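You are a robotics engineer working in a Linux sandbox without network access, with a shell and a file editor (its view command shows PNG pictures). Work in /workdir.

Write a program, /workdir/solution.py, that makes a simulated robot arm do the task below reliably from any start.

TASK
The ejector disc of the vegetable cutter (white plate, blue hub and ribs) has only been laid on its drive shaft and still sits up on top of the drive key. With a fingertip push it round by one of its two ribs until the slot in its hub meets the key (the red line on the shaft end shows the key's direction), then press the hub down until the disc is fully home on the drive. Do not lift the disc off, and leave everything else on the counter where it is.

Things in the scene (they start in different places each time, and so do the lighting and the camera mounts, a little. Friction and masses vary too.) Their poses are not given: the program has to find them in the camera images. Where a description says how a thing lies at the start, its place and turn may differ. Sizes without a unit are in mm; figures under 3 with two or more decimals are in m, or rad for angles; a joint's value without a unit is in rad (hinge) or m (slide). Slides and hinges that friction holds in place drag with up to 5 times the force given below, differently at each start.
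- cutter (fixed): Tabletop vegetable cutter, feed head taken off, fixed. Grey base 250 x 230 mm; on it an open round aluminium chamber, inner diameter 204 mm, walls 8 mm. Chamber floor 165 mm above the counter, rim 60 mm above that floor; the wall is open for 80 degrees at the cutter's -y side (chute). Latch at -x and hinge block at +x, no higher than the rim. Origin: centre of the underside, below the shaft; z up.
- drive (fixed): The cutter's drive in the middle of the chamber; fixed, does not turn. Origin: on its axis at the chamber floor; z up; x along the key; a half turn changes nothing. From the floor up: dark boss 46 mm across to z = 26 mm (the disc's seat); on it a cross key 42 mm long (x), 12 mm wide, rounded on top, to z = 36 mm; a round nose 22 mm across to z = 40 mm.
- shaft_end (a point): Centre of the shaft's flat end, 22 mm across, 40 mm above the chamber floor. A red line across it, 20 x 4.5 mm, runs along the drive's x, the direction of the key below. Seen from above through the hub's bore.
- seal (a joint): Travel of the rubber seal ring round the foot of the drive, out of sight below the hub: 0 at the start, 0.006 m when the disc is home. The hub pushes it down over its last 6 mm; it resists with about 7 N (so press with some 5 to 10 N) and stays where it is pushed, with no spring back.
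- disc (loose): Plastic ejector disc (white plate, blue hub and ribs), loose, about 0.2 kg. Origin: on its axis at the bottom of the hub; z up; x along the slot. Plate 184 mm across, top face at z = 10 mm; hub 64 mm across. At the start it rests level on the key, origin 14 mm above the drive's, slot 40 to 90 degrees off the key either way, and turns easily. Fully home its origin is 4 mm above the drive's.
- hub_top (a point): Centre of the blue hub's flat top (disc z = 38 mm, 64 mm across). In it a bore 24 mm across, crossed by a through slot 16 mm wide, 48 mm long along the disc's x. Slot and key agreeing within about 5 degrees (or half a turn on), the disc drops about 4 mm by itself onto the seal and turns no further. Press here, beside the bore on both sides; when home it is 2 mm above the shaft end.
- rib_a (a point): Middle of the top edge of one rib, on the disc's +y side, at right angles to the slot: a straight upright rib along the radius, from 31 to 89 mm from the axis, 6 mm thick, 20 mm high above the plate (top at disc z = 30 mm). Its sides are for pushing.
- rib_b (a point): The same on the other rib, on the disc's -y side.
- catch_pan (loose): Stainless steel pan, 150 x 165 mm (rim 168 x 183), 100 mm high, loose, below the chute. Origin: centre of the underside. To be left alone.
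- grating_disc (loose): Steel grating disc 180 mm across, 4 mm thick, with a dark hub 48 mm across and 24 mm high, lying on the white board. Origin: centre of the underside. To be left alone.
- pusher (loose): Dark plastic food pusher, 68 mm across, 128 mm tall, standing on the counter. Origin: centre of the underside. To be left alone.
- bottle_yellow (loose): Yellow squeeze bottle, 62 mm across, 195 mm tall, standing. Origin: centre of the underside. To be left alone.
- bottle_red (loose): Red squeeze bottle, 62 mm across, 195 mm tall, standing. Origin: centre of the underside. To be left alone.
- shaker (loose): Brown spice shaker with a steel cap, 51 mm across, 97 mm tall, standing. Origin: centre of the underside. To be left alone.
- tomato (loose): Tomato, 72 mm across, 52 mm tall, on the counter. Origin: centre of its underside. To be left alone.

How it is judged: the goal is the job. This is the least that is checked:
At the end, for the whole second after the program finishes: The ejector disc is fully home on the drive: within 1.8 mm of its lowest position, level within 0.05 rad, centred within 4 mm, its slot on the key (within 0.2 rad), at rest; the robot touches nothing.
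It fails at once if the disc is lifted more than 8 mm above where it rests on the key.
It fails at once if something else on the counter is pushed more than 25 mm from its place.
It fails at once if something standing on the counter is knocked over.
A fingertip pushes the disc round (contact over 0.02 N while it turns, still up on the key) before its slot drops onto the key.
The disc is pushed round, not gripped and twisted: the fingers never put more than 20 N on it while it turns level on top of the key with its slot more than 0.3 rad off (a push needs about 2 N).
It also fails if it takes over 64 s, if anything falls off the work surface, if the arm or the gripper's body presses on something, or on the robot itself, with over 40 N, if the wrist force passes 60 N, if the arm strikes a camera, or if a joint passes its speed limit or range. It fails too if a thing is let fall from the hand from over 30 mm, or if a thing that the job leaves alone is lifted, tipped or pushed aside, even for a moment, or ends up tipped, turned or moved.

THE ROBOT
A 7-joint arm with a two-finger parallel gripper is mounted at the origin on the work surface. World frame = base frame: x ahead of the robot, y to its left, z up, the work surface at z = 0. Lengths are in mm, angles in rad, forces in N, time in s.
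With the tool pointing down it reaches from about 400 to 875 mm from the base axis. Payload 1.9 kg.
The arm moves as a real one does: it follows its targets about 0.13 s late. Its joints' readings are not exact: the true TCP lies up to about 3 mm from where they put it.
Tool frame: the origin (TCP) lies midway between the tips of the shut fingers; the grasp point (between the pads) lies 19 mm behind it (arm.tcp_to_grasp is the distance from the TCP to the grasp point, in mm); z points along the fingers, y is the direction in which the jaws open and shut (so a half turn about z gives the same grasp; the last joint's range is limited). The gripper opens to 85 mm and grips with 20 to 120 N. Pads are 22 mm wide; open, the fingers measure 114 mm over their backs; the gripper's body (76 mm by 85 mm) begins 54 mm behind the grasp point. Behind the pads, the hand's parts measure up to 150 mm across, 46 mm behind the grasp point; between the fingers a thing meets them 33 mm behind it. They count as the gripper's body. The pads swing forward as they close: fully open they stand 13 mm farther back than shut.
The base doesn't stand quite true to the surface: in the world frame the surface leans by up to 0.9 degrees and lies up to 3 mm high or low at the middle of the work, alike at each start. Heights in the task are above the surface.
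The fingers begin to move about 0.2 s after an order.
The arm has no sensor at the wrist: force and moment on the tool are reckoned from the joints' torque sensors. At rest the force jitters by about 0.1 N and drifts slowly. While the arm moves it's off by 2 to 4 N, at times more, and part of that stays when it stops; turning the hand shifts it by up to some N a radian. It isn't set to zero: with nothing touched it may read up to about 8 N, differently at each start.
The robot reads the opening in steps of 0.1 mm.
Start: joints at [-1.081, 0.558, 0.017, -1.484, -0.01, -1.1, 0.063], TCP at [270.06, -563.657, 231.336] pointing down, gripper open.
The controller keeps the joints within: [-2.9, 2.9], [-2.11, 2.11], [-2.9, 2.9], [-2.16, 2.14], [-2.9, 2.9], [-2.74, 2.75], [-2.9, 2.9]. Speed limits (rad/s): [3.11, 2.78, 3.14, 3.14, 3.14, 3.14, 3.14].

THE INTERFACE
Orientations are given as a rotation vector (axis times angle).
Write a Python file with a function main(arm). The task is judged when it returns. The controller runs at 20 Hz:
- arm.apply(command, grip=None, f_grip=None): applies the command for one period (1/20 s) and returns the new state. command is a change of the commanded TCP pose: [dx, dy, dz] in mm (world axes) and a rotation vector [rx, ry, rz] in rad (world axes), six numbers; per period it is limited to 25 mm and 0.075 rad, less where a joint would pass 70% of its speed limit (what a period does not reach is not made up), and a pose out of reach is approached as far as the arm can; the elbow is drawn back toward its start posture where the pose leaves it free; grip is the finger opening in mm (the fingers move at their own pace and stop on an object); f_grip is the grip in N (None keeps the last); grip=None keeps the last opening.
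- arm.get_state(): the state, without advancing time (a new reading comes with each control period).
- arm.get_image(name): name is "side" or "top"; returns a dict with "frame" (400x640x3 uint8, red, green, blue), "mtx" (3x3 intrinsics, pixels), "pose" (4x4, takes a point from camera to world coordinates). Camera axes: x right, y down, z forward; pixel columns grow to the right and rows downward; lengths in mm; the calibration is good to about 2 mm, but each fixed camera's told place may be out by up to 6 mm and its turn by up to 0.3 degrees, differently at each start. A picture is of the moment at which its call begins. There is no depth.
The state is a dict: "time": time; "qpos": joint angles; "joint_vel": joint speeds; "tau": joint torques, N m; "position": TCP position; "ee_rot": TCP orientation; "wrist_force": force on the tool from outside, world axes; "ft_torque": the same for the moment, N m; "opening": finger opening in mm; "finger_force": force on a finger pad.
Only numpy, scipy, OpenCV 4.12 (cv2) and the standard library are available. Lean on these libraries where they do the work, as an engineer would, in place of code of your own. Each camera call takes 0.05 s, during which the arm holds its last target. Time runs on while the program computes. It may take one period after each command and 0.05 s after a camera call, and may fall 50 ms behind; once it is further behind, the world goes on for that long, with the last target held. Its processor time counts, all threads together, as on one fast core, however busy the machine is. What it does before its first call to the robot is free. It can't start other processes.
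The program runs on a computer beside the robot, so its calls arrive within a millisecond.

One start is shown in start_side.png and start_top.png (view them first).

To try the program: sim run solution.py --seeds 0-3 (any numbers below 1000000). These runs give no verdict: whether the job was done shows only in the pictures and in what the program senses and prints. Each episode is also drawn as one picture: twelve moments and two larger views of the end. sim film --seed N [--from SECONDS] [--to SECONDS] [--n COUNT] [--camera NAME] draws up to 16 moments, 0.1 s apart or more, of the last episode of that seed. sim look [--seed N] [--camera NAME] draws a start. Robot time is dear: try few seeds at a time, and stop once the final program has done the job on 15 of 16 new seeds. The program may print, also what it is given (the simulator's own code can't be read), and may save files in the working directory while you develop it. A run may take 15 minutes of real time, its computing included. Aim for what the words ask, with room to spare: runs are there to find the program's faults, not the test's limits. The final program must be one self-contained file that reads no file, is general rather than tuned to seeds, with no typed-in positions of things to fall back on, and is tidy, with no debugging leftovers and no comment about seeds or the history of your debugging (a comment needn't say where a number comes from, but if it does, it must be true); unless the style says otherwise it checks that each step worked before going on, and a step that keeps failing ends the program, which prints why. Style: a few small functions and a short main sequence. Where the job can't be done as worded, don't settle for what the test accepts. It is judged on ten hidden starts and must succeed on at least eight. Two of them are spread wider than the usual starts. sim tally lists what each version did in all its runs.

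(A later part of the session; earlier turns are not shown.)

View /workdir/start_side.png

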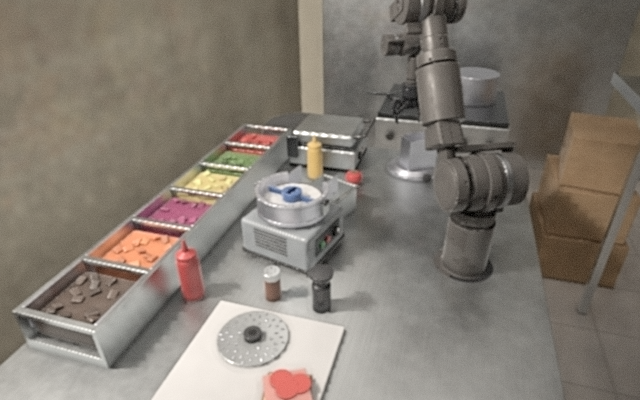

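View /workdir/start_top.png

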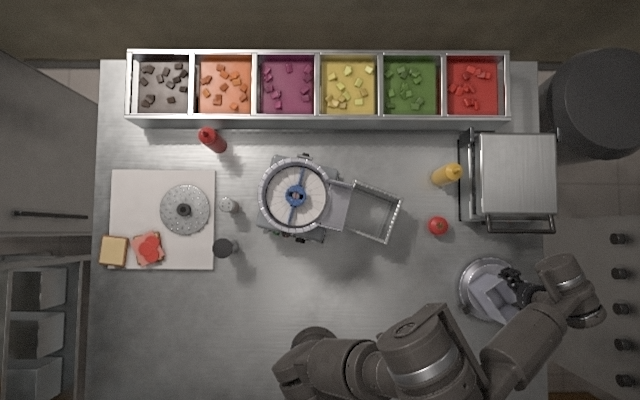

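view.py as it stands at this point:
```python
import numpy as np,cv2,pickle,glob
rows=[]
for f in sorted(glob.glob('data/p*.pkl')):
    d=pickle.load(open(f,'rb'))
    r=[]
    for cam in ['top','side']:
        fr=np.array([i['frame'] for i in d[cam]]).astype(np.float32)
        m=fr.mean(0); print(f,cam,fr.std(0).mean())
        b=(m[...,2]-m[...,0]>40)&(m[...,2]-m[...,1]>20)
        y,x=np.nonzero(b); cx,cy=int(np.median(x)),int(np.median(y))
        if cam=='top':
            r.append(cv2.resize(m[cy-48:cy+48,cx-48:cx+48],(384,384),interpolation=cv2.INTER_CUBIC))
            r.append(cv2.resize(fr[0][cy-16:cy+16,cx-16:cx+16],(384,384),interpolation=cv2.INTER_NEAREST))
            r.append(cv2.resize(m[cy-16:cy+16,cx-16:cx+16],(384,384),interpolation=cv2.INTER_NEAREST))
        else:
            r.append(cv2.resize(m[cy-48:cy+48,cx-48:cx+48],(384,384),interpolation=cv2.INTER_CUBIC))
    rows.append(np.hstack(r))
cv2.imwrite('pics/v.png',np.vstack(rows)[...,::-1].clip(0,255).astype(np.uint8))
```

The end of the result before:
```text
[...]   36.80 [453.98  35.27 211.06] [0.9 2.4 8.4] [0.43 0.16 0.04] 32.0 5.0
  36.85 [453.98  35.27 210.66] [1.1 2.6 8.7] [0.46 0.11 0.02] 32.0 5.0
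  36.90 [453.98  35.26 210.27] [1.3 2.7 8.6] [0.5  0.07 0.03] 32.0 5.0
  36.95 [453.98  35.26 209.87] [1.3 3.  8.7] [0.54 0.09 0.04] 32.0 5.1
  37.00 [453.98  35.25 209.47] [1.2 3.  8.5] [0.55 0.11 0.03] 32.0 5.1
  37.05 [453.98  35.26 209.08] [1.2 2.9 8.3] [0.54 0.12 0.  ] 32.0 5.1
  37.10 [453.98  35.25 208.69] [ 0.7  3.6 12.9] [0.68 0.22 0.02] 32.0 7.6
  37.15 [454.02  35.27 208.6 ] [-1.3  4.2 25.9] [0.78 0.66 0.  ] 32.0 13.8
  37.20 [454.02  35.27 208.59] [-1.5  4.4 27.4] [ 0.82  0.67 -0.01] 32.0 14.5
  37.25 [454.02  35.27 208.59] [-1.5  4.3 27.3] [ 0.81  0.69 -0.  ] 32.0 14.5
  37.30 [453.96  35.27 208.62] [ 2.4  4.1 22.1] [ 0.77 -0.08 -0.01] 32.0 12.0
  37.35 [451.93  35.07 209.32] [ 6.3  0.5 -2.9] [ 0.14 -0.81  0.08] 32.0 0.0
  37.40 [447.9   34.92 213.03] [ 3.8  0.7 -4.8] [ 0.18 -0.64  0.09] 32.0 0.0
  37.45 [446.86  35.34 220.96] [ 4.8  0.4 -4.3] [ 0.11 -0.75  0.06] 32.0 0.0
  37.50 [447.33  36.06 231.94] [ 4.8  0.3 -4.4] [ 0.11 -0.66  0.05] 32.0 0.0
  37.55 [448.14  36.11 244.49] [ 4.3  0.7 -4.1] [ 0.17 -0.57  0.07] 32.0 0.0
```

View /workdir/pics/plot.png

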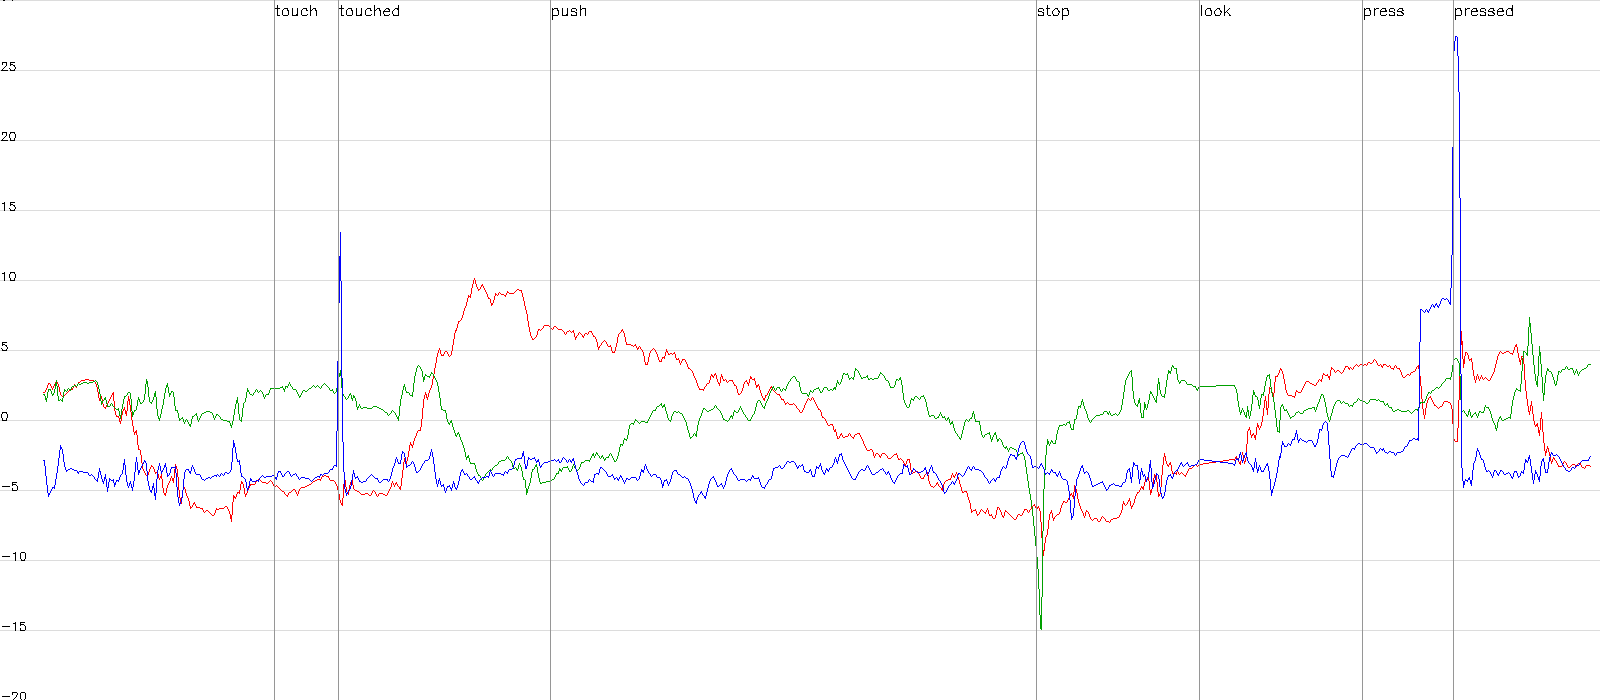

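```bash
cd /workdir; cat > solution.py <<'E'
"""Seat the vegetable cutter's ejector disc: push it round by a rib until it drops onto the key, then press it home."""
from collections import deque, namedtuple

import cv2
import numpy as np
from scipy.optimize import least_squares
from scipy.spatial.transform import Rotation
from scipy.special import ndtr

PERIOD = 0.05
TIME_FOR_LAST_TRY = 38.0    # no new try begins after this

# Heights above the counter and lengths, mm
SHAFT_Z = 205.0             # shaft end; also about half-way up the hub and the ribs
HUB_Z = 217.0               # hub top while the disc rests on the key
HOVER_Z = 250.0             # fingertips clear of the chamber's rim
TRAVEL_Z = 300.0
HOME_DEPTH = 10.0           # from resting on the key to fully home
DROPPED_DEPTH = 2.5         # a hub lower than this has its slot on the key
PUSH_RADIUS = 62.0
PUSH_DEPTH = 20.0           # fingertip below the hub top: beside the rib, above the plate
PRESS_OPENING = 30.0        # one fingertip on each side of the bore

# Angles, rad
RUN_UP = 0.45               # the fingertip comes down this far behind the rib
LONGEST_TURN = np.radians(160)

# Forces, N
TOUCH_FORCE = 2.0
STOP_FORCE = 5.0            # the rib has stopped turning
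BOTTOM_FORCE = 8.0          # rise above the seal's drag when the hub meets its seat
PRESS_LIMIT = 42.0
WRIST_DRIFT = 6.0           # change in the wrist reading that motion alone can cause

View = namedtuple("View", "xy luma blue red")   # per pixel: place on the plane z = SHAFT_Z, and colour
Disc = namedtuple("Disc", "centre slot")        # axis (x, y) and the slot's direction


class Failure(Exception):
    """A step did not work."""


def wrap(angle, period=2 * np.pi):
    return (angle + period / 2) % period - period / 2


def heading(xy):
    return np.arctan2(xy[1], xy[0])


def polar(radius, angle):
    return radius * np.array([np.cos(angle), np.sin(angle)])


# ---------------------------------------------------------------- vision

def look(arm, frames=12):
    """Average some pictures from the top camera and lay their pixels on the plane of the shaft end."""
    shots = [arm.get_image("top") for _ in range(frames)]
    rgb = np.mean([shot["frame"] for shot in shots], axis=0, dtype=np.float32)
    pose, mtx = shots[0]["pose"], shots[0]["mtx"]
    rows, cols = np.indices(rgb.shape[:2])
    rays = np.dstack([cols, rows, np.ones_like(rows)]) @ (pose[:3, :3] @ np.linalg.inv(mtx)).T
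    xy = pose[:2, 3] + rays[..., :2] * (SHAFT_Z - pose[2, 3]) / rays[..., 2:]
    r, g, b = cv2.split(rgb)
    return View(xy, cv2.cvtColor(rgb, cv2.COLOR_RGB2GRAY), b - np.maximum(r, g), r - g)


def local(xy, centre, angle):
    """Coordinates along and across a direction, and the distance from the centre."""
    along, across = (xy - centre) @ polar(1, angle), (xy - centre) @ polar(1, angle + np.pi / 2)
    return along, across, np.hypot(along, across)


def band(distance, half_width, blur):
    """A blurred stripe: 1 inside, 0 outside."""
    return ndtr((half_width - distance) / blur) - ndtr((-half_width - distance) / blur)


def explain(values, *shapes):
    """Fit the values as a constant plus a mix of shapes; return the residuals and the shapes' weights."""
    basis = np.column_stack([np.ones_like(values), *shapes])
    weights = np.linalg.lstsq(basis, values, rcond=None)[0]
    return values - basis @ weights, weights[1:]


def find_disc(view):
    """Fit the blue hub and ribs and the dark slot to the bluest hub-sized patch in front of the robot."""
    score = cv2.GaussianBlur(view.blue, (0, 0), 6) - cv2.GaussianBlur(view.blue, (0, 0), 18)
    score *= cv2.GaussianBlur(view.blue, (0, 0), 6) > 0
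    score *= (view.xy[..., 0] > 0) & (np.linalg.norm(view.xy, axis=-1) < 875)
    guess = view.xy[np.unravel_index(score.argmax(), score.shape)]
    distance = np.linalg.norm(view.xy - guess, axis=-1)
    plate, hub = distance < 85, distance < 27
    plate_xy, blue, hub_xy, luma = view.xy[plate], view.blue[plate], view.xy[hub], view.luma[hub]

    def misfit(pose):
        u, v, r = local(plate_xy, pose[:2], pose[2])
        body = band(r, 32, 4)
        colour, _ = explain(blue, body, band(u, 3, 5) * (1 - body), band(u, 24, 4) * band(v, 8, 4), band(r, 12, 4))
        u, v, r = local(hub_xy, pose[:2], pose[2])
        shaft = band(r, 11, 1.5)
        shade, _ = explain(luma, shaft, band(u, 24, 1.5) * band(v, 8, 1.5) * (1 - shaft))
        return np.r_[colour, shade]

    start = min((np.r_[guess, a] for a in np.radians(range(0, 180, 10))), key=lambda p: np.sum(misfit(p) ** 2))
    fit = least_squares(misfit, start, x_scale=[1, 1, 0.02])
    if fit.fun[:blue.size].var() > 0.3 * blue.var() or fit.fun[blue.size:].var() > 0.5 * luma.var():
        raise Failure("the ejector disc is not to be seen in the top camera")
    return Disc(fit.x[:2], fit.x[2])


def turn_to_key(view, disc):
    """The shorter turn that brings the slot onto the red line of the shaft end."""
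    near = np.linalg.norm(view.xy - disc.centre, axis=-1) < 8.5
    xy, luma = view.xy[near], view.luma[near]

    def misfit(turn):
        u, v, r = local(xy, disc.centre, disc.slot + turn)
        shade, weights = explain(luma, band(v, 2.25, 1.5), u, v, r ** 2)
        return shade.var() if weights[0] < 0 else np.inf

    return min(np.radians(range(-90, 90, 2)), key=misfit)


# ---------------------------------------------------------------- motion

def wait(arm, seconds):
    for _ in range(round(seconds / PERIOD)):
        arm.apply(np.zeros(6))


def move(arm, xy, z, yaw=None, grip=None, speed=250.0):
    """Move smoothly in a straight line, pointing down; xy or yaw None keeps the present one."""
    goal = np.r_[arm.get_state()["position"][:2] if xy is None else xy, z]
    for _ in range(3):
        state = arm.get_state()
        turn = Rotation.from_rotvec(state["ee_rot"])
        ahead = heading(state["position"])
        present = ahead + wrap(heading(turn.apply([1, 0, 0])) - ahead)
        yaw = present if yaw is None else yaw
        levelling = (Rotation.from_euler("xz", [np.pi, present]) * turn.inv()).as_rotvec()
        change = np.r_[goal - state["position"], levelling + [0, 0, yaw - present]]
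        distance, angle = np.linalg.norm(change[:3]), np.linalg.norm(change[3:])
        if distance < 3 and angle < 0.03:
            return
        steps = int(max(distance / speed, angle / 0.9) / PERIOD) + 6
        for share in np.diff(-np.cos(np.linspace(0, np.pi, steps + 1)) / 2):
            arm.apply(change * share, grip)
        wait(arm, 0.3)
    raise Failure(f"the arm does not reach {goal.round()}")


def creep(arm, commands):
    """Apply small commands one by one, yielding the fingertips' height and the load on the hand."""
    recent = deque([arm.get_state()["wrist_force"]], maxlen=15)
    for command in commands:
        state = arm.apply(command)
        jump = np.linalg.norm(state["wrist_force"] - recent[0])
        recent.append(state["wrist_force"])
        yield state["position"][2], max(2 * state["finger_force"], jump - WRIST_DRIFT)


def descent(length, speed):
    return [np.array([0, 0, -speed * PERIOD, 0, 0, 0])] * round(length / speed / PERIOD)


def ease_up(arm):
    """Take the load off the fingertips at once."""
    for _ in range(4):
        arm.apply([0, 0, 1.0, 0, 0, 0])


def hover_over_hub(arm, disc, z):
    """Bring the fingertips over the two sides of the bore, across the slot."""
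    ahead = heading(disc.centre)
    move(arm, disc.centre, TRAVEL_Z - 20, ahead + wrap(disc.slot - ahead, np.pi), PRESS_OPENING)
    move(arm, disc.centre, z, speed=80)


def step_aside(arm, disc):
    """Rise out of the chamber and swing out of the top camera's line of sight."""
    move(arm, None, TRAVEL_Z, speed=120)
    side = heading(disc.centre) - 0.6
    move(arm, polar(np.linalg.norm(disc.centre), side), TRAVEL_Z, side, PRESS_OPENING)


# ---------------------------------------------------------------- steps of the job

def feel_hub(arm, disc):
    """The height at which the fingertips touch the hub."""
    hover_over_hub(arm, disc, HUB_Z + 12)
    for z, load in creep(arm, descent(24, 6)):
        if load > TOUCH_FORCE:
            ease_up(arm)
            return z
    raise Failure("the fingertips did not meet the hub")


def push_round(arm, disc, turn, hub_z):
    """Push a rib round with the shut fingers until the key stops it; tell whether it did."""
    sense = 1 if turn > 0 else -1
    ahead = heading(disc.centre)
    rib = ahead + wrap(disc.slot + np.pi / 2 + turn / 2 - ahead, np.pi) - turn / 2   # the one farther from the base
    angles = rib + sense * np.arange(-RUN_UP, LONGEST_TURN, 15 * PERIOD / PUSH_RADIUS)
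    points = disc.centre + polar(PUSH_RADIUS, angles).T
    arc = np.diff(np.column_stack([points, np.zeros((len(angles), 3)), angles]), axis=0)

    move(arm, None, HOVER_Z, speed=80)
    move(arm, points[0], HOVER_Z, angles[0], grip=0)
    move(arm, points[0], hub_z + 14, speed=80)
    for z, load in creep(arm, descent(40, 15)):
        if load > STOP_FORCE:
            ease_up(arm)
            raise Failure("the fingertip met something on its way down beside the rib")
        if z < hub_z - PUSH_DEPTH + 1.5:
            break
    wait(arm, 0.2)

    stopped = False
    for done, (_, load) in enumerate(creep(arm, arc)):
        if load > STOP_FORCE:
            stopped = True
            break
    for command in arc[done::-1][:5]:
        arm.apply(-3 * command)
    wait(arm, 0.2)
    move(arm, None, HOVER_Z, speed=60)
    return stopped


def press_home(arm, disc, hub_z):
    """Press the hub down through the seal onto its seat; return how far below its first height it is."""
    hover_over_hub(arm, disc, hub_z + 4)
    drag = 0.0
    for z, load in creep(arm, descent(20, 3.5)):
        depth = hub_z - z
        if depth < DROPPED_DEPTH:
            limit = STOP_FORCE
        elif depth < HOME_DEPTH - 1.5:
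            limit, drag = PRESS_LIMIT, load
        else:
            limit = min(drag + BOTTOM_FORCE, PRESS_LIMIT)
        if load > limit:
            break
    ease_up(arm)
    move(arm, None, HOVER_Z, speed=60)
    return depth


def seat_disc(arm):
    view = look(arm)
    disc = find_disc(view)
    turn = turn_to_key(view, disc)
    move(arm, None, TRAVEL_Z, grip=PRESS_OPENING)
    hub_z = feel_hub(arm, disc)

    depth = 0.0
    while depth < HOME_DEPTH - 1:
        if arm.get_state()["time"] > TIME_FOR_LAST_TRY:
            raise Failure(f"no time for another try; the hub is {depth:.1f} of {HOME_DEPTH:.0f} mm down")
        if depth < DROPPED_DEPTH:
            stopped = push_round(arm, disc, turn, hub_z)
            step_aside(arm, disc)
            disc = find_disc(look(arm, 4))
            if not stopped:
                continue
        depth = press_home(arm, disc, hub_z)
    print(f"The disc is home: its hub went down {depth:.1f} mm.")


def main(arm):
    try:
        seat_disc(arm)
    except Failure as failure:
        print(f"Stopped: {failure}.")
    move(arm, None, TRAVEL_Z, speed=120)
E
cat > mkdev.sh <<'E'
cat solution.py > dev.py
cat >> dev.py <<'F'

import pickle, os
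LOG={'s':[],'mark':[],'im':[],'ret':[]}
class Spy:
    def __init__(s,a): s.a=a
    def get_state(s): return s.a.get_state()
    def apply(s,*a,**k):
        r=s.a.apply(*a,**k); LOG['s'].append(r); return r
    def get_image(s,n):
        r=s.a.get_image(n); LOG['im'][-1].append(r); return r
def _spy(name):
    f=globals()[name]
    def g(*a,**k):
        if name=='look': LOG['im'].append([])
        r=f(*a,**k)
        if name!='look':
            LOG['mark'].append((name,len(LOG['s']))); LOG['ret'].append((name,tuple(r) if isinstance(r,tuple) else r))
            t=LOG['s'][-1]['time'] if LOG['s'] else 0
            print('%5.1f'%t,name,(r.centre.round(1),round(np.degrees(r.slot)%180,1)) if name=='find_disc' else np.degrees(r) if name=='turn_to_key' else r)
        return r
    globals()[name]=g
for _n in 'look find_disc turn_to_key feel_hub push_round press_home'.split(): _spy(_n)
_main=main
def main(arm):
    try: _main(Spy(arm))
    finally:
        c=LOG['ret'][0][1][0] if LOG['ret'] else (0,0)
        pickle.dump(LOG,open('data/d_%d_%d.pkl'%(round(c[0]),round(c[1])),'wb'))
F
E
sh mkdev.sh
cat > chk.py <<'E'
import pickle,glob,numpy as np,solution as S
class A:
    def __init__(s,c): s.c=c
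    def get_image(s,n): return s.c
L=pickle.load(open('data/r00.pkl','rb'))
cams=[o['top'] for o in L['im']]+[pickle.load(open(f,'rb'))['top'][0] for f in sorted(glob.glob('data/p*.pkl'))]
for c in cams:
    v=S.look(A(c),1); d=S.find_disc(v); print(d,np.degrees(S.turn_to_key(v,d)))
E
python3 chk.py && sim run dev.py --seeds 1-4
```

```text
Disc(centre=array([454.32467429,  35.60839769]), slot=np.float64(2.8687505884976523)) -74.0
Disc(centre=array([454.02535988,  35.93132921]), slot=np.float64(1.6852936910775032)) -8.0
Disc(centre=array([453.94145939,  35.60625967]), slot=np.float64(1.682101875218248)) -8.0
Disc(centre=array([ 516.07050453, -141.34359922]), slot=np.float64(2.6713862680579696)) -90.0
Disc(centre=array([546.79958181,  44.6774991 ]), slot=np.float64(1.425805470967807)) -90.0
Disc(centre=array([469.61509892, -66.83438276]), slot=np.float64(2.655996555268291)) 88.0
Disc(centre=array([454.2995226 ,  35.62051885]), slot=np.float64(2.8690376095250434)) -76.0
seed 1: ran (15.8 s)
  peaks (forces smoothed over 0.04 s; joint_speed as a share of its limit): {'wrist_N': 6.39, 'joint_speed': 0.33}
  printed:
      0.0 find_disc (array([546.8,  44.7]), np.float64(81.7))
      0.0 turn_to_key -90.0
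      8.9 feel_hub 218.55133992430038
    Stopped: the arm does not reach [606.  63. 250.].
seed 2: ran (39.45 s)
  peaks (forces smoothed over 0.04 s; joint_speed as a share of its limit): {'wrist_N': 20.96, 'joint_speed': 0.35}
  printed:
      0.0 find_disc (array([469.6, -66.8]), np.float64(152.2))
      0.0 turn_to_key -90.0
      7.3 feel_hub 218.8669064700437
     24.2 push_round True
     27.1 find_disc (array([469.2, -67.3]), np.float64(67.7))
     37.2 press_home 10.054365878480183
    The disc is home: its hub went down 10.1 mm.
seed 3: ran (40.5 s)
  peaks (forces smoothed over 0.04 s; joint_speed as a share of its limit): {'wrist_N': 20.19, 'joint_speed': 0.34}
  printed:
      0.0 find_disc (array([ 516. , -141.4]), np.float64(153.0))
      0.0 turn_to_key 88.0
      7.2 feel_hub 218.71224126710834
     25.2 push_round True
     28.1 find_disc (array([ 516.4, -140.9]), np.float64(67.5))
     38.2 press_home 10.025253561360898
    The disc is home: its hub went down 10.0 mm.
seed 4: ran (42.3 s)
  peaks (forces smoothed over 0.04 s; joint_speed as a share of its limit): {'wrist_N': 20.32, 'joint_speed': 0.32}
  printed:
      0.0 find_disc (array([602. ,  79.3]), np.float64(130.8))
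      0.0 turn_to_key 86.0
      8.2 feel_hub 218.25128442948449
     25.5 push_round True
     29.9 find_disc (array([601.2,  77.9]), np.float64(49.6))
     40.0 press_home 10.043908070407724
    The disc is home: its hub went down 10.0 mm.
seed 1 drawn, picture: /workdir/pics/film_9_1.png
seed 2 drawn, picture: /workdir/pics/film_9_2.png
seed 3 drawn, picture: /workdir/pics/film_9_3.png
seed 4 drawn, picture: /workdir/pics/film_9_4.png
4 run
```

```bash
cd /workdir; ls data; python3 - <<'E'
import pickle,numpy as np
from scipy.spatial.transform import Rotation as R
L=pickle.load(open('data/d_547_45.pkl','rb'))
for s in L['s'][::4]:
    x=R.from_rotvec(s['ee_rot']).as_matrix()
    print('%.2f'%s['time'],s['position'].round(1),'%.3f'%np.arctan2(x[1,0],x[0,0]),x[:2,2].round(3),s['qpos'].round(2),round(s['opening'],1))
E
```

View /workdir/pics/film_9_4.png

```text
d_470_-67.pkl
d_516_-141.pkl
d_547_45.pkl
d_602_79.pkl
p00.pkl
p01.pkl
p02.pkl
p03.pkl
r00.pkl
0.65 [ 270.  -563.3  230.4] -1.124 [-0.001  0.001] [-1.08  0.56  0.02 -1.48 -0.01 -1.1   0.06] 85.3
0.85 [ 269.1 -562.   237.6] -1.124 [-0.004  0.007] [-1.08  0.55  0.02 -1.47 -0.01 -1.12  0.06] 79.9
1.05 [ 270.6 -562.6  274.9] -1.123 [-0.     0.001] [-1.08  0.52  0.02 -1.43 -0.01 -1.2   0.06] 51.6
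1.25 [ 271.8 -562.9  299. ] -1.124 [ 0.004 -0.002] [-1.08  0.5   0.03 -1.39 -0.01 -1.24  0.07] 30.0
1.45 [ 270.4 -563.1  300.4] -1.124 [ 0.001 -0.001] [-1.09  0.5   0.03 -1.39 -0.01 -1.25  0.07] 30.0
1.65 [ 270.6 -563.3  300.9] -1.121 [ 0.001 -0.001] [-1.09  0.5   0.03 -1.39 -0.01 -1.25  0.06] 30.0
1.85 [ 273.  -554.5  302.4] -1.077 [ 0.002 -0.004] [-1.08  0.48  0.04 -1.41 -0.02 -1.24  0.03] 30.0
2.05 [ 285.3 -529.1  300.7] -0.976 [ 0.002 -0.002] [-1.05  0.45  0.05 -1.47 -0.02 -1.22 -0.02] 30.0
2.25 [ 301.2 -495.1  299.9] -0.833 [ 0.002 -0.002] [-1.02  0.41  0.07 -1.54 -0.03 -1.19 -0.11] 30.0
2.45 [ 321.2 -451.6  298.6] -0.650 [ 0.002 -0.002] [-0.96  0.36  0.1  -1.62 -0.04 -1.16 -0.21] 30.0
2.65 [ 344.8 -400.3  297.1] -0.435 [ 0.003 -0.002] [-0.9   0.31  0.14 -1.7  -0.04 -1.14 -0.32] 30.0
2.85 [ 370.9 -343.2  295.4] -0.196 [ 0.003 -0.002] [-0.82  0.26  0.18 -1.77 -0.05 -1.11 -0.43] 30.0
3.05 [ 398.5 -282.8  293.5] 0.058 [ 0.004 -0.002] [-0.73  0.22  0.23 -1.82 -0.06 -1.1  -0.54] 30.0
3.25 [ 426.5 -221.4  291.5] 0.315 [ 0.004 -0.001] [-0.64  0.2   0.28 -1.86 -0.06 -1.09 -0.65] 30.0
3.45 [ 453.7 -161.6  289.9] 0.566 [ 0.004 -0.002] [-0.54  0.2   0.33 -1.87 -0.07 -1.08 -0.75] 30.0
3.65 [ 474.8 -105.2  287.7] 0.800 [ 0.002 -0.003] [-0.45  0.21  0.37 -1.87 -0.09 -1.08 -0.85] 30.0
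3.85 [497.5 -56.  284.9] 1.008 [ 0.004 -0.002] [-0.37  0.23  0.4  -1.84 -0.1  -1.08 -0.93] 30.0
4.05 [516.  -15.1 283.4] 1.180 [ 0.003 -0.002] [-0.3   0.26  0.42 -1.81 -0.12 -1.09 -1.01] 30.0
4.25 [530.3  15.9 282.5] 1.310 [ 0.002 -0.001] [-0.24  0.29  0.43 -1.78 -0.13 -1.1  -1.07] 30.0
4.45 [542.   39.6 281.2] 1.399 [0.001 0.003] [-0.19  0.31  0.43 -1.75 -0.14 -1.11 -1.12] 30.0
4.65 [546.3  44.1 280.5] 1.428 [ 0.    -0.001] [-0.16  0.32  0.4  -1.73 -0.14 -1.12 -1.14] 30.0
4.85 [547.   42.6 281.1] 1.429 [ 0.002 -0.004] [-0.13  0.33  0.37 -1.72 -0.13 -1.12 -1.15] 30.0
5.05 [545.7  43.3 279.6] 1.427 [-0.002 -0.002] [-0.11  0.33  0.34 -1.72 -0.12 -1.12 -1.16] 30.0
5.25 [549.5  44.6 272.6] 1.426 [0.005 0.002] [-0.09  0.34  0.31 -1.72 -0.11 -1.1  -1.17] 30.0
5.45 [548.5  45.4 255.3] 1.426 [0.002 0.004] [-0.07  0.36  0.28 -1.73 -0.11 -1.06 -1.17] 30.0
5.65 [546.9  45.9 238.5] 1.426 [-0.001  0.005] [-0.04  0.38  0.25 -1.75 -0.1  -1.02 -1.18] 30.0
5.85 [546.3  46.2 229.4] 1.426 [-0.003  0.005] [-0.03  0.39  0.23 -1.76 -0.1  -1.   -1.19] 30.0
6.05 [544.8  46.  227.7] 1.426 [-0.005  0.005] [-0.01  0.4   0.21 -1.76 -0.09 -1.   -1.19] 30.0
6.25 [542.6  45.6 226.3] 1.427 [-0.008  0.003] [ 0.    0.4   0.19 -1.76 -0.08 -1.   -1.2 ] 30.0
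6.45 [546.8  45.  228.8] 1.429 [-0.001  0.001] [ 0.01  0.4   0.18 -1.75 -0.08 -1.   -1.21] 30.0
6.65 [548.3  44.9 229.7] 1.429 [0.002 0.001] [ 0.03  0.41  0.16 -1.74 -0.07 -1.   -1.21] 30.0
6.85 [548.6  44.9 229.7] 1.429 [0.003 0.001] [ 0.04  0.41  0.15 -1.74 -0.07 -1.   -1.22] 30.0
7.05 [548.8  45.  228.6] 1.429 [0.003 0.001] [ 0.05  0.41  0.13 -1.74 -0.06 -1.   -1.23] 30.0
7.25 [548.9  45.  227.4] 1.429 [0.003 0.001] [ 0.06  0.41  0.12 -1.73 -0.06 -0.99 -1.23] 30.0
7.45 [548.9  45.  226.3] 1.429 [0.003 0.001] [ 0.07  0.42  0.11 -1.73 -0.05 -0.99 -1.24] 30.0
7.65 [548.9  45.  225.1] 1.429 [0.003 0.001] [ 0.07  0.42  0.1  -1.73 -0.05 -0.99 -1.24] 30.0
7.85 [548.9  45.  223.9] 1.429 [0.003 0.001] [ 0.08  0.42  0.09 -1.73 -0.04 -0.99 -1.25] 30.0
8.05 [548.9  45.  222.7] 1.429 [0.003 0.001] [ 0.09  0.43  0.08 -1.73 -0.04 -0.98 -1.25] 30.0
8.25 [548.9  45.  221.5] 1.429 [0.003 0.001] [ 0.09  0.43  0.07 -1.73 -0.03 -0.98 -1.25] 30.0
8.45 [548.9  45.  220.3] 1.429 [0.003 0.001] [ 0.1   0.43  0.06 -1.73 -0.03 -0.98 -1.26] 30.0
8.65 [548.9  45.  219.1] 1.429 [0.003 0.001] [ 0.11  0.44  0.05 -1.73 -0.03 -0.98 -1.26] 30.0
8.85 [548.9  45.1 218.5] 1.429 [0.004 0.001] [ 0.11  0.44  0.04 -1.73 -0.02 -0.97 -1.26] 30.0
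9.05 [550.3  45.2 220.2] 1.429 [0.007 0.001] [ 0.12  0.44  0.04 -1.72 -0.02 -0.98 -1.27] 30.0
9.25 [548.8  45.  224.6] 1.429 [-0.002  0.   ] [ 0.12  0.44  0.03 -1.71 -0.02 -1.   -1.27] 30.0
9.45 [549.1  45.  240.5] 1.429 [-0.  0.] [ 0.12  0.42  0.03 -1.69 -0.01 -1.03 -1.27] 30.0
9.65 [549.3  45.  251.7] 1.429 [0. 0.] [ 0.12  0.41  0.03 -1.68 -0.01 -1.06 -1.27] 30.0
9.85 [548.9  45.  253.1] 1.429 [-0.001 -0.   ] [ 0.13  0.41  0.02 -1.67 -0.01 -1.06 -1.28] 30.0
10.05 [548.9  45.  253.5] 1.429 [-0. -0.] [ 0.13  0.41  0.02 -1.67 -0.01 -1.06 -1.28] 30.0
10.25 [548.8  45.  252.7] 1.429 [-0. -0.] [ 0.13  0.41  0.01 -1.67 -0.01 -1.06 -1.28] 30.0
10.45 [549.4  45.1 250.3] 1.429 [-0.001 -0.   ] [ 0.14  0.41  0.01 -1.67 -0.   -1.06 -1.28] 30.0
10.65 [549.2  45.1 249.5] 1.426 [-0.002 -0.   ] [ 0.14  0.42  0.   -1.67 -0.   -1.06 -1.28] 30.0
10.85 [553.4  46.2 249.4] 1.359 [0.002 0.001] [ 0.15  0.42 -0.01 -1.66  0.01 -1.06 -1.22] 9.2
11.05 [561.5  48.7 249.3] 1.212 [0.004 0.001] [ 0.17  0.44 -0.04 -1.63  0.02 -1.06 -1.08] 0.0
11.25 [571.9  52.1 249.2] 1.005 [0.004 0.001] [ 0.2   0.47 -0.08 -1.59  0.04 -1.08 -0.89] 0.0
11.45 [583.5  55.9 249. ] 0.775 [0.004 0.001] [ 0.23  0.5  -0.12 -1.55  0.06 -1.09 -0.68] 0.0
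11.65 [594.3  59.4 248.8] 0.561 [0.004 0.001] [ 0.25  0.53 -0.15 -1.51  0.08 -1.11 -0.47] 0.0
11.85 [602.5  62.  248.6] 0.401 [0.004 0.   ] [ 0.27  0.55 -0.17 -1.48  0.1  -1.12 -0.32] 0.0
12.05 [606.5  63.2 248.6] 0.320 [0.004 0.   ] [ 0.27  0.56 -0.17 -1.46  0.1  -1.12 -0.24] 0.0
12.25 [606.   65.4 248.2] 0.304 [0.001 0.003] [ 0.27  0.56 -0.17 -1.46  0.1  -1.13 -0.22] 0.0
12.45 [607.3  65.4 248.1] 0.306 [0.    0.002] [ 0.26  0.56 -0.15 -1.46  0.09 -1.13 -0.22] 0.0
12.65 [608.2  61.3 252.6] 0.306 [ 0.005 -0.002] [ 0.25  0.55 -0.14 -1.46  0.08 -1.13 -0.21] 0.0
12.85 [607.2  60.3 252.7] 0.306 [ 0.004 -0.004] [ 0.24  0.54 -0.13 -1.47  0.07 -1.13 -0.21] 0.0
13.05 [605.9  60.3 251.8] 0.306 [ 0.    -0.004] [ 0.23  0.54 -0.12 -1.47  0.06 -1.13 -0.2 ] 0.0
13.25 [604.1  62.5 249.8] 0.306 [-0.005 -0.002] [ 0.23  0.54 -0.11 -1.48  0.06 -1.13 -0.2 ] 0.0
13.45 [604.4  63.1 249.3] 0.306 [-0.004 -0.001] [ 0.22  0.54 -0.1  -1.48  0.06 -1.13 -0.19] 0.0
13.65 [604.9  63.1 249.9] 0.306 [-0.002 -0.001] [ 0.22  0.54 -0.09 -1.48  0.05 -1.13 -0.19] 0.0
13.85 [600.7  62.4 258.3] 0.305 [-0.01  -0.002] [ 0.21  0.52 -0.09 -1.48  0.05 -1.15 -0.18] 0.0
14.05 [603.9  62.9 282.9] 0.306 [-0.001 -0.   ] [ 0.21  0.5  -0.08 -1.44  0.04 -1.2  -0.18] 0.0
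14.25 [604.9  63.1 298.4] 0.306 [0.003 0.   ] [ 0.2   0.49 -0.07 -1.42  0.03 -1.23 -0.17] 0.0
14.45 [604.9  63.1 299.7] 0.306 [0.001 0.   ] [ 0.2   0.49 -0.06 -1.42  0.03 -1.23 -0.17] 0.0
```

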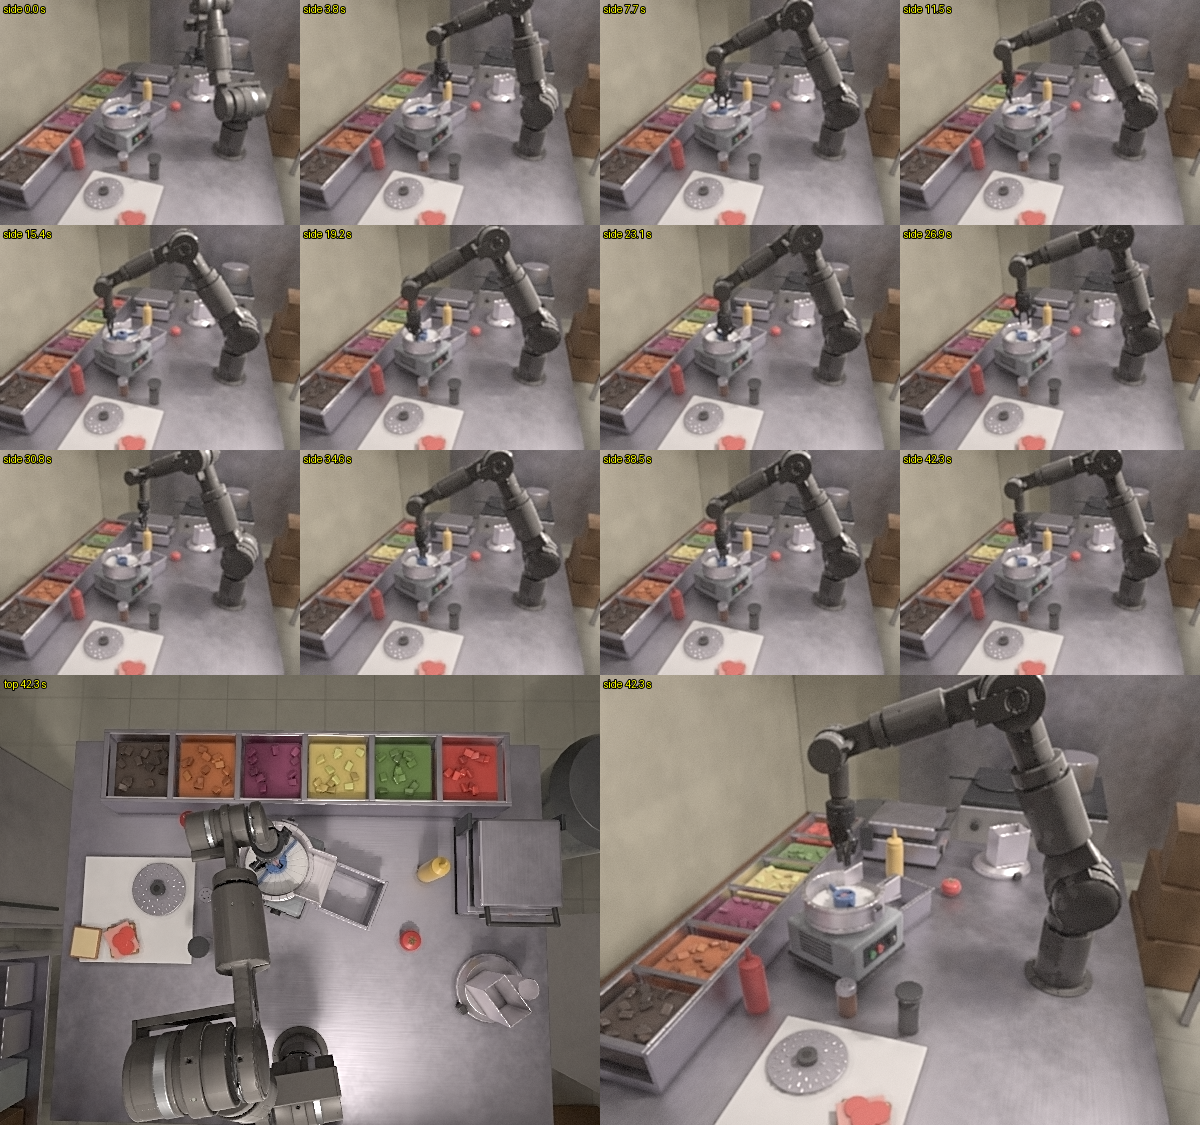

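```bash
cd /workdir; python3 - <<'E'
s=open('solution.py').read()
head=s[:s.index('# ---------------------------------------------------------------- motion')]
head=head.replace('TIME_FOR_LAST_TRY = 38.0    # no new try begins after this\n','TIME_LIMIT = 61.0           # leaves time to withdraw\nTRIES = 3\n')
head=head.replace('LONGEST_TURN = np.radians(160)\n','LONGEST_TURN = np.radians(160)\nYAW_RANGE = 2.6             # of the hand, either way from the arm\'s heading\n')
head=head.replace('''    score = cv2.GaussianBlur(view.blue, (0, 0), 6) - cv2.GaussianBlur(view.blue, (0, 0), 18)
    score *= cv2.GaussianBlur(view.blue, (0, 0), 6) > 0
''','''    patch = cv2.GaussianBlur(view.blue, (0, 0), 6)
    score = (patch - cv2.GaussianBlur(view.blue, (0, 0), 18)) * (patch > 0)
''')
open('solution.py','w').write(head+'''# ---------------------------------------------------------------- motion

class Hand:
    """The arm with its tool pointing down; poses are (x, y, z, yaw)."""

    def __init__(self, arm):
        self.arm = arm
        state = arm.get_state()
        self.target = np.r_[state["position"], heading(Rotation.from_rotvec(state["ee_rot"]).apply([1, 0, 0]))]

    def step(self, pose, grip=None):
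        dx, dy, dz, dyaw = pose - self.target
        self.target = np.array(pose)
        return self.arm.apply([dx, dy, dz, 0, 0, dyaw], grip)

    def move(self, xy=None, z=None, yaw=None, grip=None, speed=250.0):
        """Move smoothly in a straight line; what is not given stays as it is."""
        start = self.target
        goal = np.r_[start[:2] if xy is None else xy, start[2] if z is None else z, start[3] if yaw is None else yaw]
        change = goal - start
        steps = int(max(np.linalg.norm(change[:3]) / speed, abs(change[3])) / PERIOD) + 6
        for share in (1 - np.cos(np.linspace(0, np.pi, steps + 1)[1:])) / 2:
            self.step(start + share * change, grip)
        for settling in range(20):
            if np.linalg.norm(self.step(goal)["position"] - goal[:3]) < 6 and settling >= 2:
                return
        raise Failure(f"the arm does not reach {goal[:3].round()}")

    def creep(self, path):
        """Follow a path of close poses, yielding the fingertips' height and the load on them."""
        recent = deque([self.arm.get_state()["wrist_force"]], maxlen=15)
        for pose in path:
            state = self.step(pose)
            if state["time"] > TIME_LIMIT:
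                raise Failure("out of time")
            jump = np.linalg.norm(state["wrist_force"] - recent[0])
            recent.append(state["wrist_force"])
            yield state["position"][2], max(2 * state["finger_force"], jump - WRIST_DRIFT)

    def lower(self, z, speed):
        """Creep straight down to the height z."""
        steps = int((self.target[2] - z) / speed / PERIOD) + 1
        return self.creep(np.linspace(self.target, np.r_[self.target[:2], z, self.target[3]], steps))

    def withdraw(self, z):
        """Take the load off the fingertips at once, then rise."""
        for _ in range(4):
            self.step(self.target + [0, 0, 1, 0])
        self.move(z=z, speed=80)


def hover_over_hub(hand, disc, z):
    """Bring the fingertips over the two sides of the bore, across the slot."""
    ahead = heading(disc.centre)
    hand.move(disc.centre, TRAVEL_Z - 25, ahead + wrap(disc.slot - ahead, np.pi), PRESS_OPENING)
    hand.move(z=z, speed=80)


def step_aside(hand, disc):
    """Swing out of the top camera's line of sight."""
    side = heading(disc.centre) - 0.6
    hand.move(polar(np.linalg.norm(disc.centre), side), TRAVEL_Z, side, PRESS_OPENING)


# ---------------------------------------------------------------- steps of the job

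def feel_hub(hand, disc):
    """The height at which the fingertips touch the hub."""
    hover_over_hub(hand, disc, HUB_Z + 14)
    for z, load in hand.lower(HUB_Z - 10, speed=6):
        if load > TOUCH_FORCE:
            hand.withdraw(HOVER_Z)
            return z
    raise Failure("the fingertips did not meet the hub")


def push_path(disc, turn, z):
    """An arc from just behind the rib that stays farther from the robot, the finger's back facing that rib."""
    sense, ahead = np.copysign(1, turn), heading(disc.centre)
    halfway = (turn - sense * RUN_UP) / 2
    rib = ahead + wrap(disc.slot + np.pi / 2 + halfway - ahead, np.pi) - halfway
    angles = rib + sense * np.arange(-RUN_UP, LONGEST_TURN, PUSH_SPEED * PERIOD / PUSH_RADIUS)
    yaws = np.clip(angles, ahead - YAW_RANGE, ahead + YAW_RANGE)
    return np.column_stack([disc.centre + polar(PUSH_RADIUS, angles).T, np.full_like(angles, z), yaws])


def push_round(hand, disc, turn, hub_z):
    """Push a rib round with the shut fingers until the key stops it; tell whether it was stopped."""
    path = push_path(disc, turn, hub_z - PUSH_DEPTH)
    hand.move(path[0, :2], HOVER_Z, path[0, 3], grip=0)
    hand.move(z=hub_z + 15, speed=80)
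    if any(load > STOP_FORCE for _, load in hand.lower(path[0, 2], speed=15)):
        raise Failure("the fingertip met something on its way down beside the rib")
    for done, (_, load) in enumerate(hand.creep(path)):
        if load > STOP_FORCE:
            break
    for pose in path[done::-3][1:6]:
        hand.step(pose)
    hand.withdraw(TRAVEL_Z - 25)
    return load > STOP_FORCE


def press_home(hand, disc, hub_z):
    """Press the hub through the seal onto its seat, but only lightly while it is still up; return its depth."""
    hover_over_hub(hand, disc, hub_z + 5)
    drag = 0.0
    for z, load in hand.lower(hub_z - HOME_DEPTH - 5, speed=3.5):
        depth = hub_z - z
        if depth < DROPPED_DEPTH:
            limit = STOP_FORCE
        elif depth < HOME_DEPTH - 1.5:
            limit, drag = PRESS_LIMIT, load
        else:
            limit = min(drag + BOTTOM_FORCE, PRESS_LIMIT)
        if load > limit:
            hand.withdraw(TRAVEL_Z - 25)
            return depth
    raise Failure("the fingertips did not meet the hub's seat")


def seat_disc(hand):
    view = look(hand.arm)
    disc = find_disc(view)
    turn = turn_to_key(view, disc)
    hand.move(z=TRAVEL_Z, grip=PRESS_OPENING)
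    hub_z = feel_hub(hand, disc)

    depth = 0.0
    for _ in range(TRIES):
        if depth < DROPPED_DEPTH:
            stopped = push_round(hand, disc, turn, hub_z)
            step_aside(hand, disc)
            disc = find_disc(look(hand.arm, frames=4))
            if not stopped:
                continue
        depth = press_home(hand, disc, hub_z)
        if depth > HOME_DEPTH - 1:
            return depth
    raise Failure(f"after {TRIES} tries the hub is only {depth:.1f} of {HOME_DEPTH:.0f} mm down")


def main(arm):
    hand = Hand(arm)
    try:
        print(f"The disc is home: its hub went down {seat_disc(hand):.1f} mm.")
    except Failure as failure:
        print(f"Stopped: {failure}.")
        hand.withdraw(TRAVEL_Z)
''')
s=open('solution.py').read().replace("PRESS_OPENING = 30.0 ","PUSH_SPEED = 15.0           # per second\nPRESS_OPENING = 30.0 ")
open('solution.py','w').write(s)
E
cat > ana.py <<'E'
import pickle,glob,sys,numpy as np,solution as S
for f in sorted(glob.glob('data/d_*.pkl'),key=__import__('os').path.getmtime):
    L=pickle.load(open(f,'rb')); R=L['ret']; M=dict(L['mark'][::-1]); St=L['s']
    D=[r[1] for r in R if r[0]=='find_disc']
    if len(D)<2 or 'press_home' not in M: print(f,'incomplete'); continue
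    turn=[r[1] for r in R if r[0]=='turn_to_key'][0]; hz=[r[1] for r in R if r[0]=='feel_hub'][0]; sg=np.sign(turn)
    P=np.array([s['position'] for s in St]); ff=np.array([s['finger_force'] for s in St])
    i0,i1=M['feel_hub'],M['push_round']; idx=np.arange(i0,i1); idx=idx[P[idx,2]<hz-15]
    c=D[0][0]; ang=np.arctan2(*(P[:,:2]-c).T[::-1])
    a=idx[ff[idx]>.1][0]; pk=idx[ff[idx].argmax()]; b=pk
    while ff[b]>.9: b-=1
    g0=-sg*S.wrap(ang[a]-D[0][1]-np.pi/2,np.pi)*62; g1=-sg*S.wrap(ang[b]-D[1][1]-np.pi/2,np.pi)*62
    turned=(sg*(D[1][1]-D[0][1]))%np.pi
    j=np.arange(M['push_round'],M['press_home']); dep=hz-P[j,2]; k=j[ff[j]>.5][0]
    seal=np.median(2*ff[j][(dep>5.5)&(dep<8.5)&(ff[j]>.5)])
    print('%-20s est %5.0f turned %5.1f | gap0 %5.1f gap1 %5.1f | push %.1f peak %4.1f | hz %.1f first %.1f seal %4.1f peak %4.1f depth %.2f touch %.1f q7 %.2f T %.1f'%(f[5:],np.degrees(turn),sg*np.degrees(turned),g0,g1,2*np.median(ff[a:b]),2*ff[pk],hz,hz-P[k,2],seal,2*ff[j].max(),R[-1][1],2*ff[:i0].max(),max(abs(s['qpos'][6]) for s in St),St[-1]['time']))
E
sh mkdev.sh; sim run dev.py --seeds 1; sim run dev.py --seeds 5-9; python3 ana.py
```

```text
seed 1: ran (36.15 s)
  peaks (forces smoothed over 0.04 s; joint_speed as a share of its limit): {'wrist_N': 22.03, 'joint_speed': 0.51}
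  printed:
      0.0 find_disc (array([546.8,  44.7]), np.float64(81.7))
      0.0 turn_to_key -90.0
      8.8 feel_hub 218.56584243527053
     23.4 push_round True
     24.9 find_disc (array([545.3,  45.3]), np.float64(161.7))
     34.9 press_home 10.077619533516213
    The disc is home: its hub went down 10.1 mm.
seed 1 drawn, picture: /workdir/pics/film_10_1.png
1 run
seed 5: ran (3.69 s, 0.34 s of it while the program computed)
  peaks (forces smoothed over 0.04 s; joint_speed as a share of its limit): {'wrist_N': 0.4, 'joint_speed': 0.06}
  printed:
    Stopped: the ejector disc is not to be seen in the top camera.
seed 6: ran (35.2 s)
  peaks (forces smoothed over 0.04 s; joint_speed as a share of its limit): {'wrist_N': 27.28, 'joint_speed': 0.37}
  printed:
      0.0 find_disc (array([625.4, -48.4]), np.float64(58.3))
      0.0 turn_to_key 74.0
      8.7 feel_hub 218.26584037376105
     21.9 push_round True
     23.9 find_disc (array([624.3, -47.1]), np.float64(118.9))
     33.9 press_home 10.158512360021462
    The disc is home: its hub went down 10.2 mm.
seed 7: ran (26.5 s)
  peaks (forces smoothed over 0.04 s; joint_speed as a share of its limit): {'wrist_N': 10.0, 'joint_speed': 0.38}
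  printed:
      0.0 find_disc (array([468.4,  88.2]), np.float64(170.9))
      0.0 turn_to_key -80.0
      8.8 feel_hub 218.8538545743129
     22.6 push_round True
    Stopped: the ejector disc is not to be seen in the top camera.
seed 8: ran (3.59 s, 0.24 s of it while the program computed)
  peaks (forces smoothed over 0.04 s; joint_speed as a share of its limit): {'wrist_N': 0.41, 'joint_speed': 0.06}
  printed:
    Stopped: the ejector disc is not to be seen in the top camera.
seed 9: ran (32.65 s)
  peaks (forces smoothed over 0.04 s; joint_speed as a share of its limit): {'wrist_N': 21.03, 'joint_speed': 0.47}
  printed:
      0.0 find_disc (array([ 553.9, -115. ]), np.float64(29.5))
      0.0 turn_to_key -46.0
      8.2 feel_hub 218.56308950215603
     20.1 push_round True
     21.6 find_disc (array([ 552.6, -114.1]), np.float64(158.5))
     31.4 press_home 10.010066957127975
    The disc is home: its hub went down 10.0 mm.
seed 5 drawn, picture: /workdir/pics/film_15_5.png
seed 6 drawn, picture: /workdir/pics/film_15_6.png
seed 7 drawn, picture: /workdir/pics/film_15_7.png
seed 8 drawn, picture: /workdir/pics/film_15_8.png
seed 9 drawn, picture: /workdir/pics/film_15_9.png
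5 run
d_516_-141.pkl       est    88 turned  94.5 | gap0 -82.0 gap1   9.8 | push 0.5 peak 11.6 | hz 218.7 first 3.9 seal 10.1 peak 20.1 depth 10.03 touch 11.2 q7 2.11 T 39.2
d_470_-67.pkl        est   -90 turned -84.6 | gap0 -66.9 gap1  12.7 | push 0.4 peak 10.2 | hz 218.9 first 3.9 seal  9.5 peak 20.3 depth 10.05 touch 8.7 q7 1.49 T 38.1
d_602_79.pkl         est    86 turned  98.8 | gap0 -76.4 gap1  18.8 | push 0.5 peak  9.1 | hz 218.3 first 3.9 seal  9.6 peak 20.5 depth 10.04 touch 9.8 q7 1.85 T 41.0
d_547_45.pkl         est   -90 turned -100.1 | gap0   2.3 gap1  21.1 | push 0.2 peak 14.8 | hz 218.6 first 5.7 seal  9.8 peak 20.3 depth 10.08 touch 6.7 q7 1.58 T 34.9
data/d_0_0.pkl incomplete
data/d_468_88.pkl incomplete
d_625_-48.pkl        est    74 turned  60.5 | gap0 -44.2 gap1  10.8 | push 0.6 peak  5.2 | hz 218.3 first 4.1 seal  9.5 peak 26.1 depth 10.16 touch 6.2 q7 1.05 T 33.9
d_554_-115.pkl       est   -46 turned -51.0 | gap0  12.1 gap1   7.1 | push 0.1 peak 10.8 | hz 218.6 first 5.3 seal  9.7 peak 20.0 depth 10.01 touch 6.9 q7 1.55 T 31.4
```

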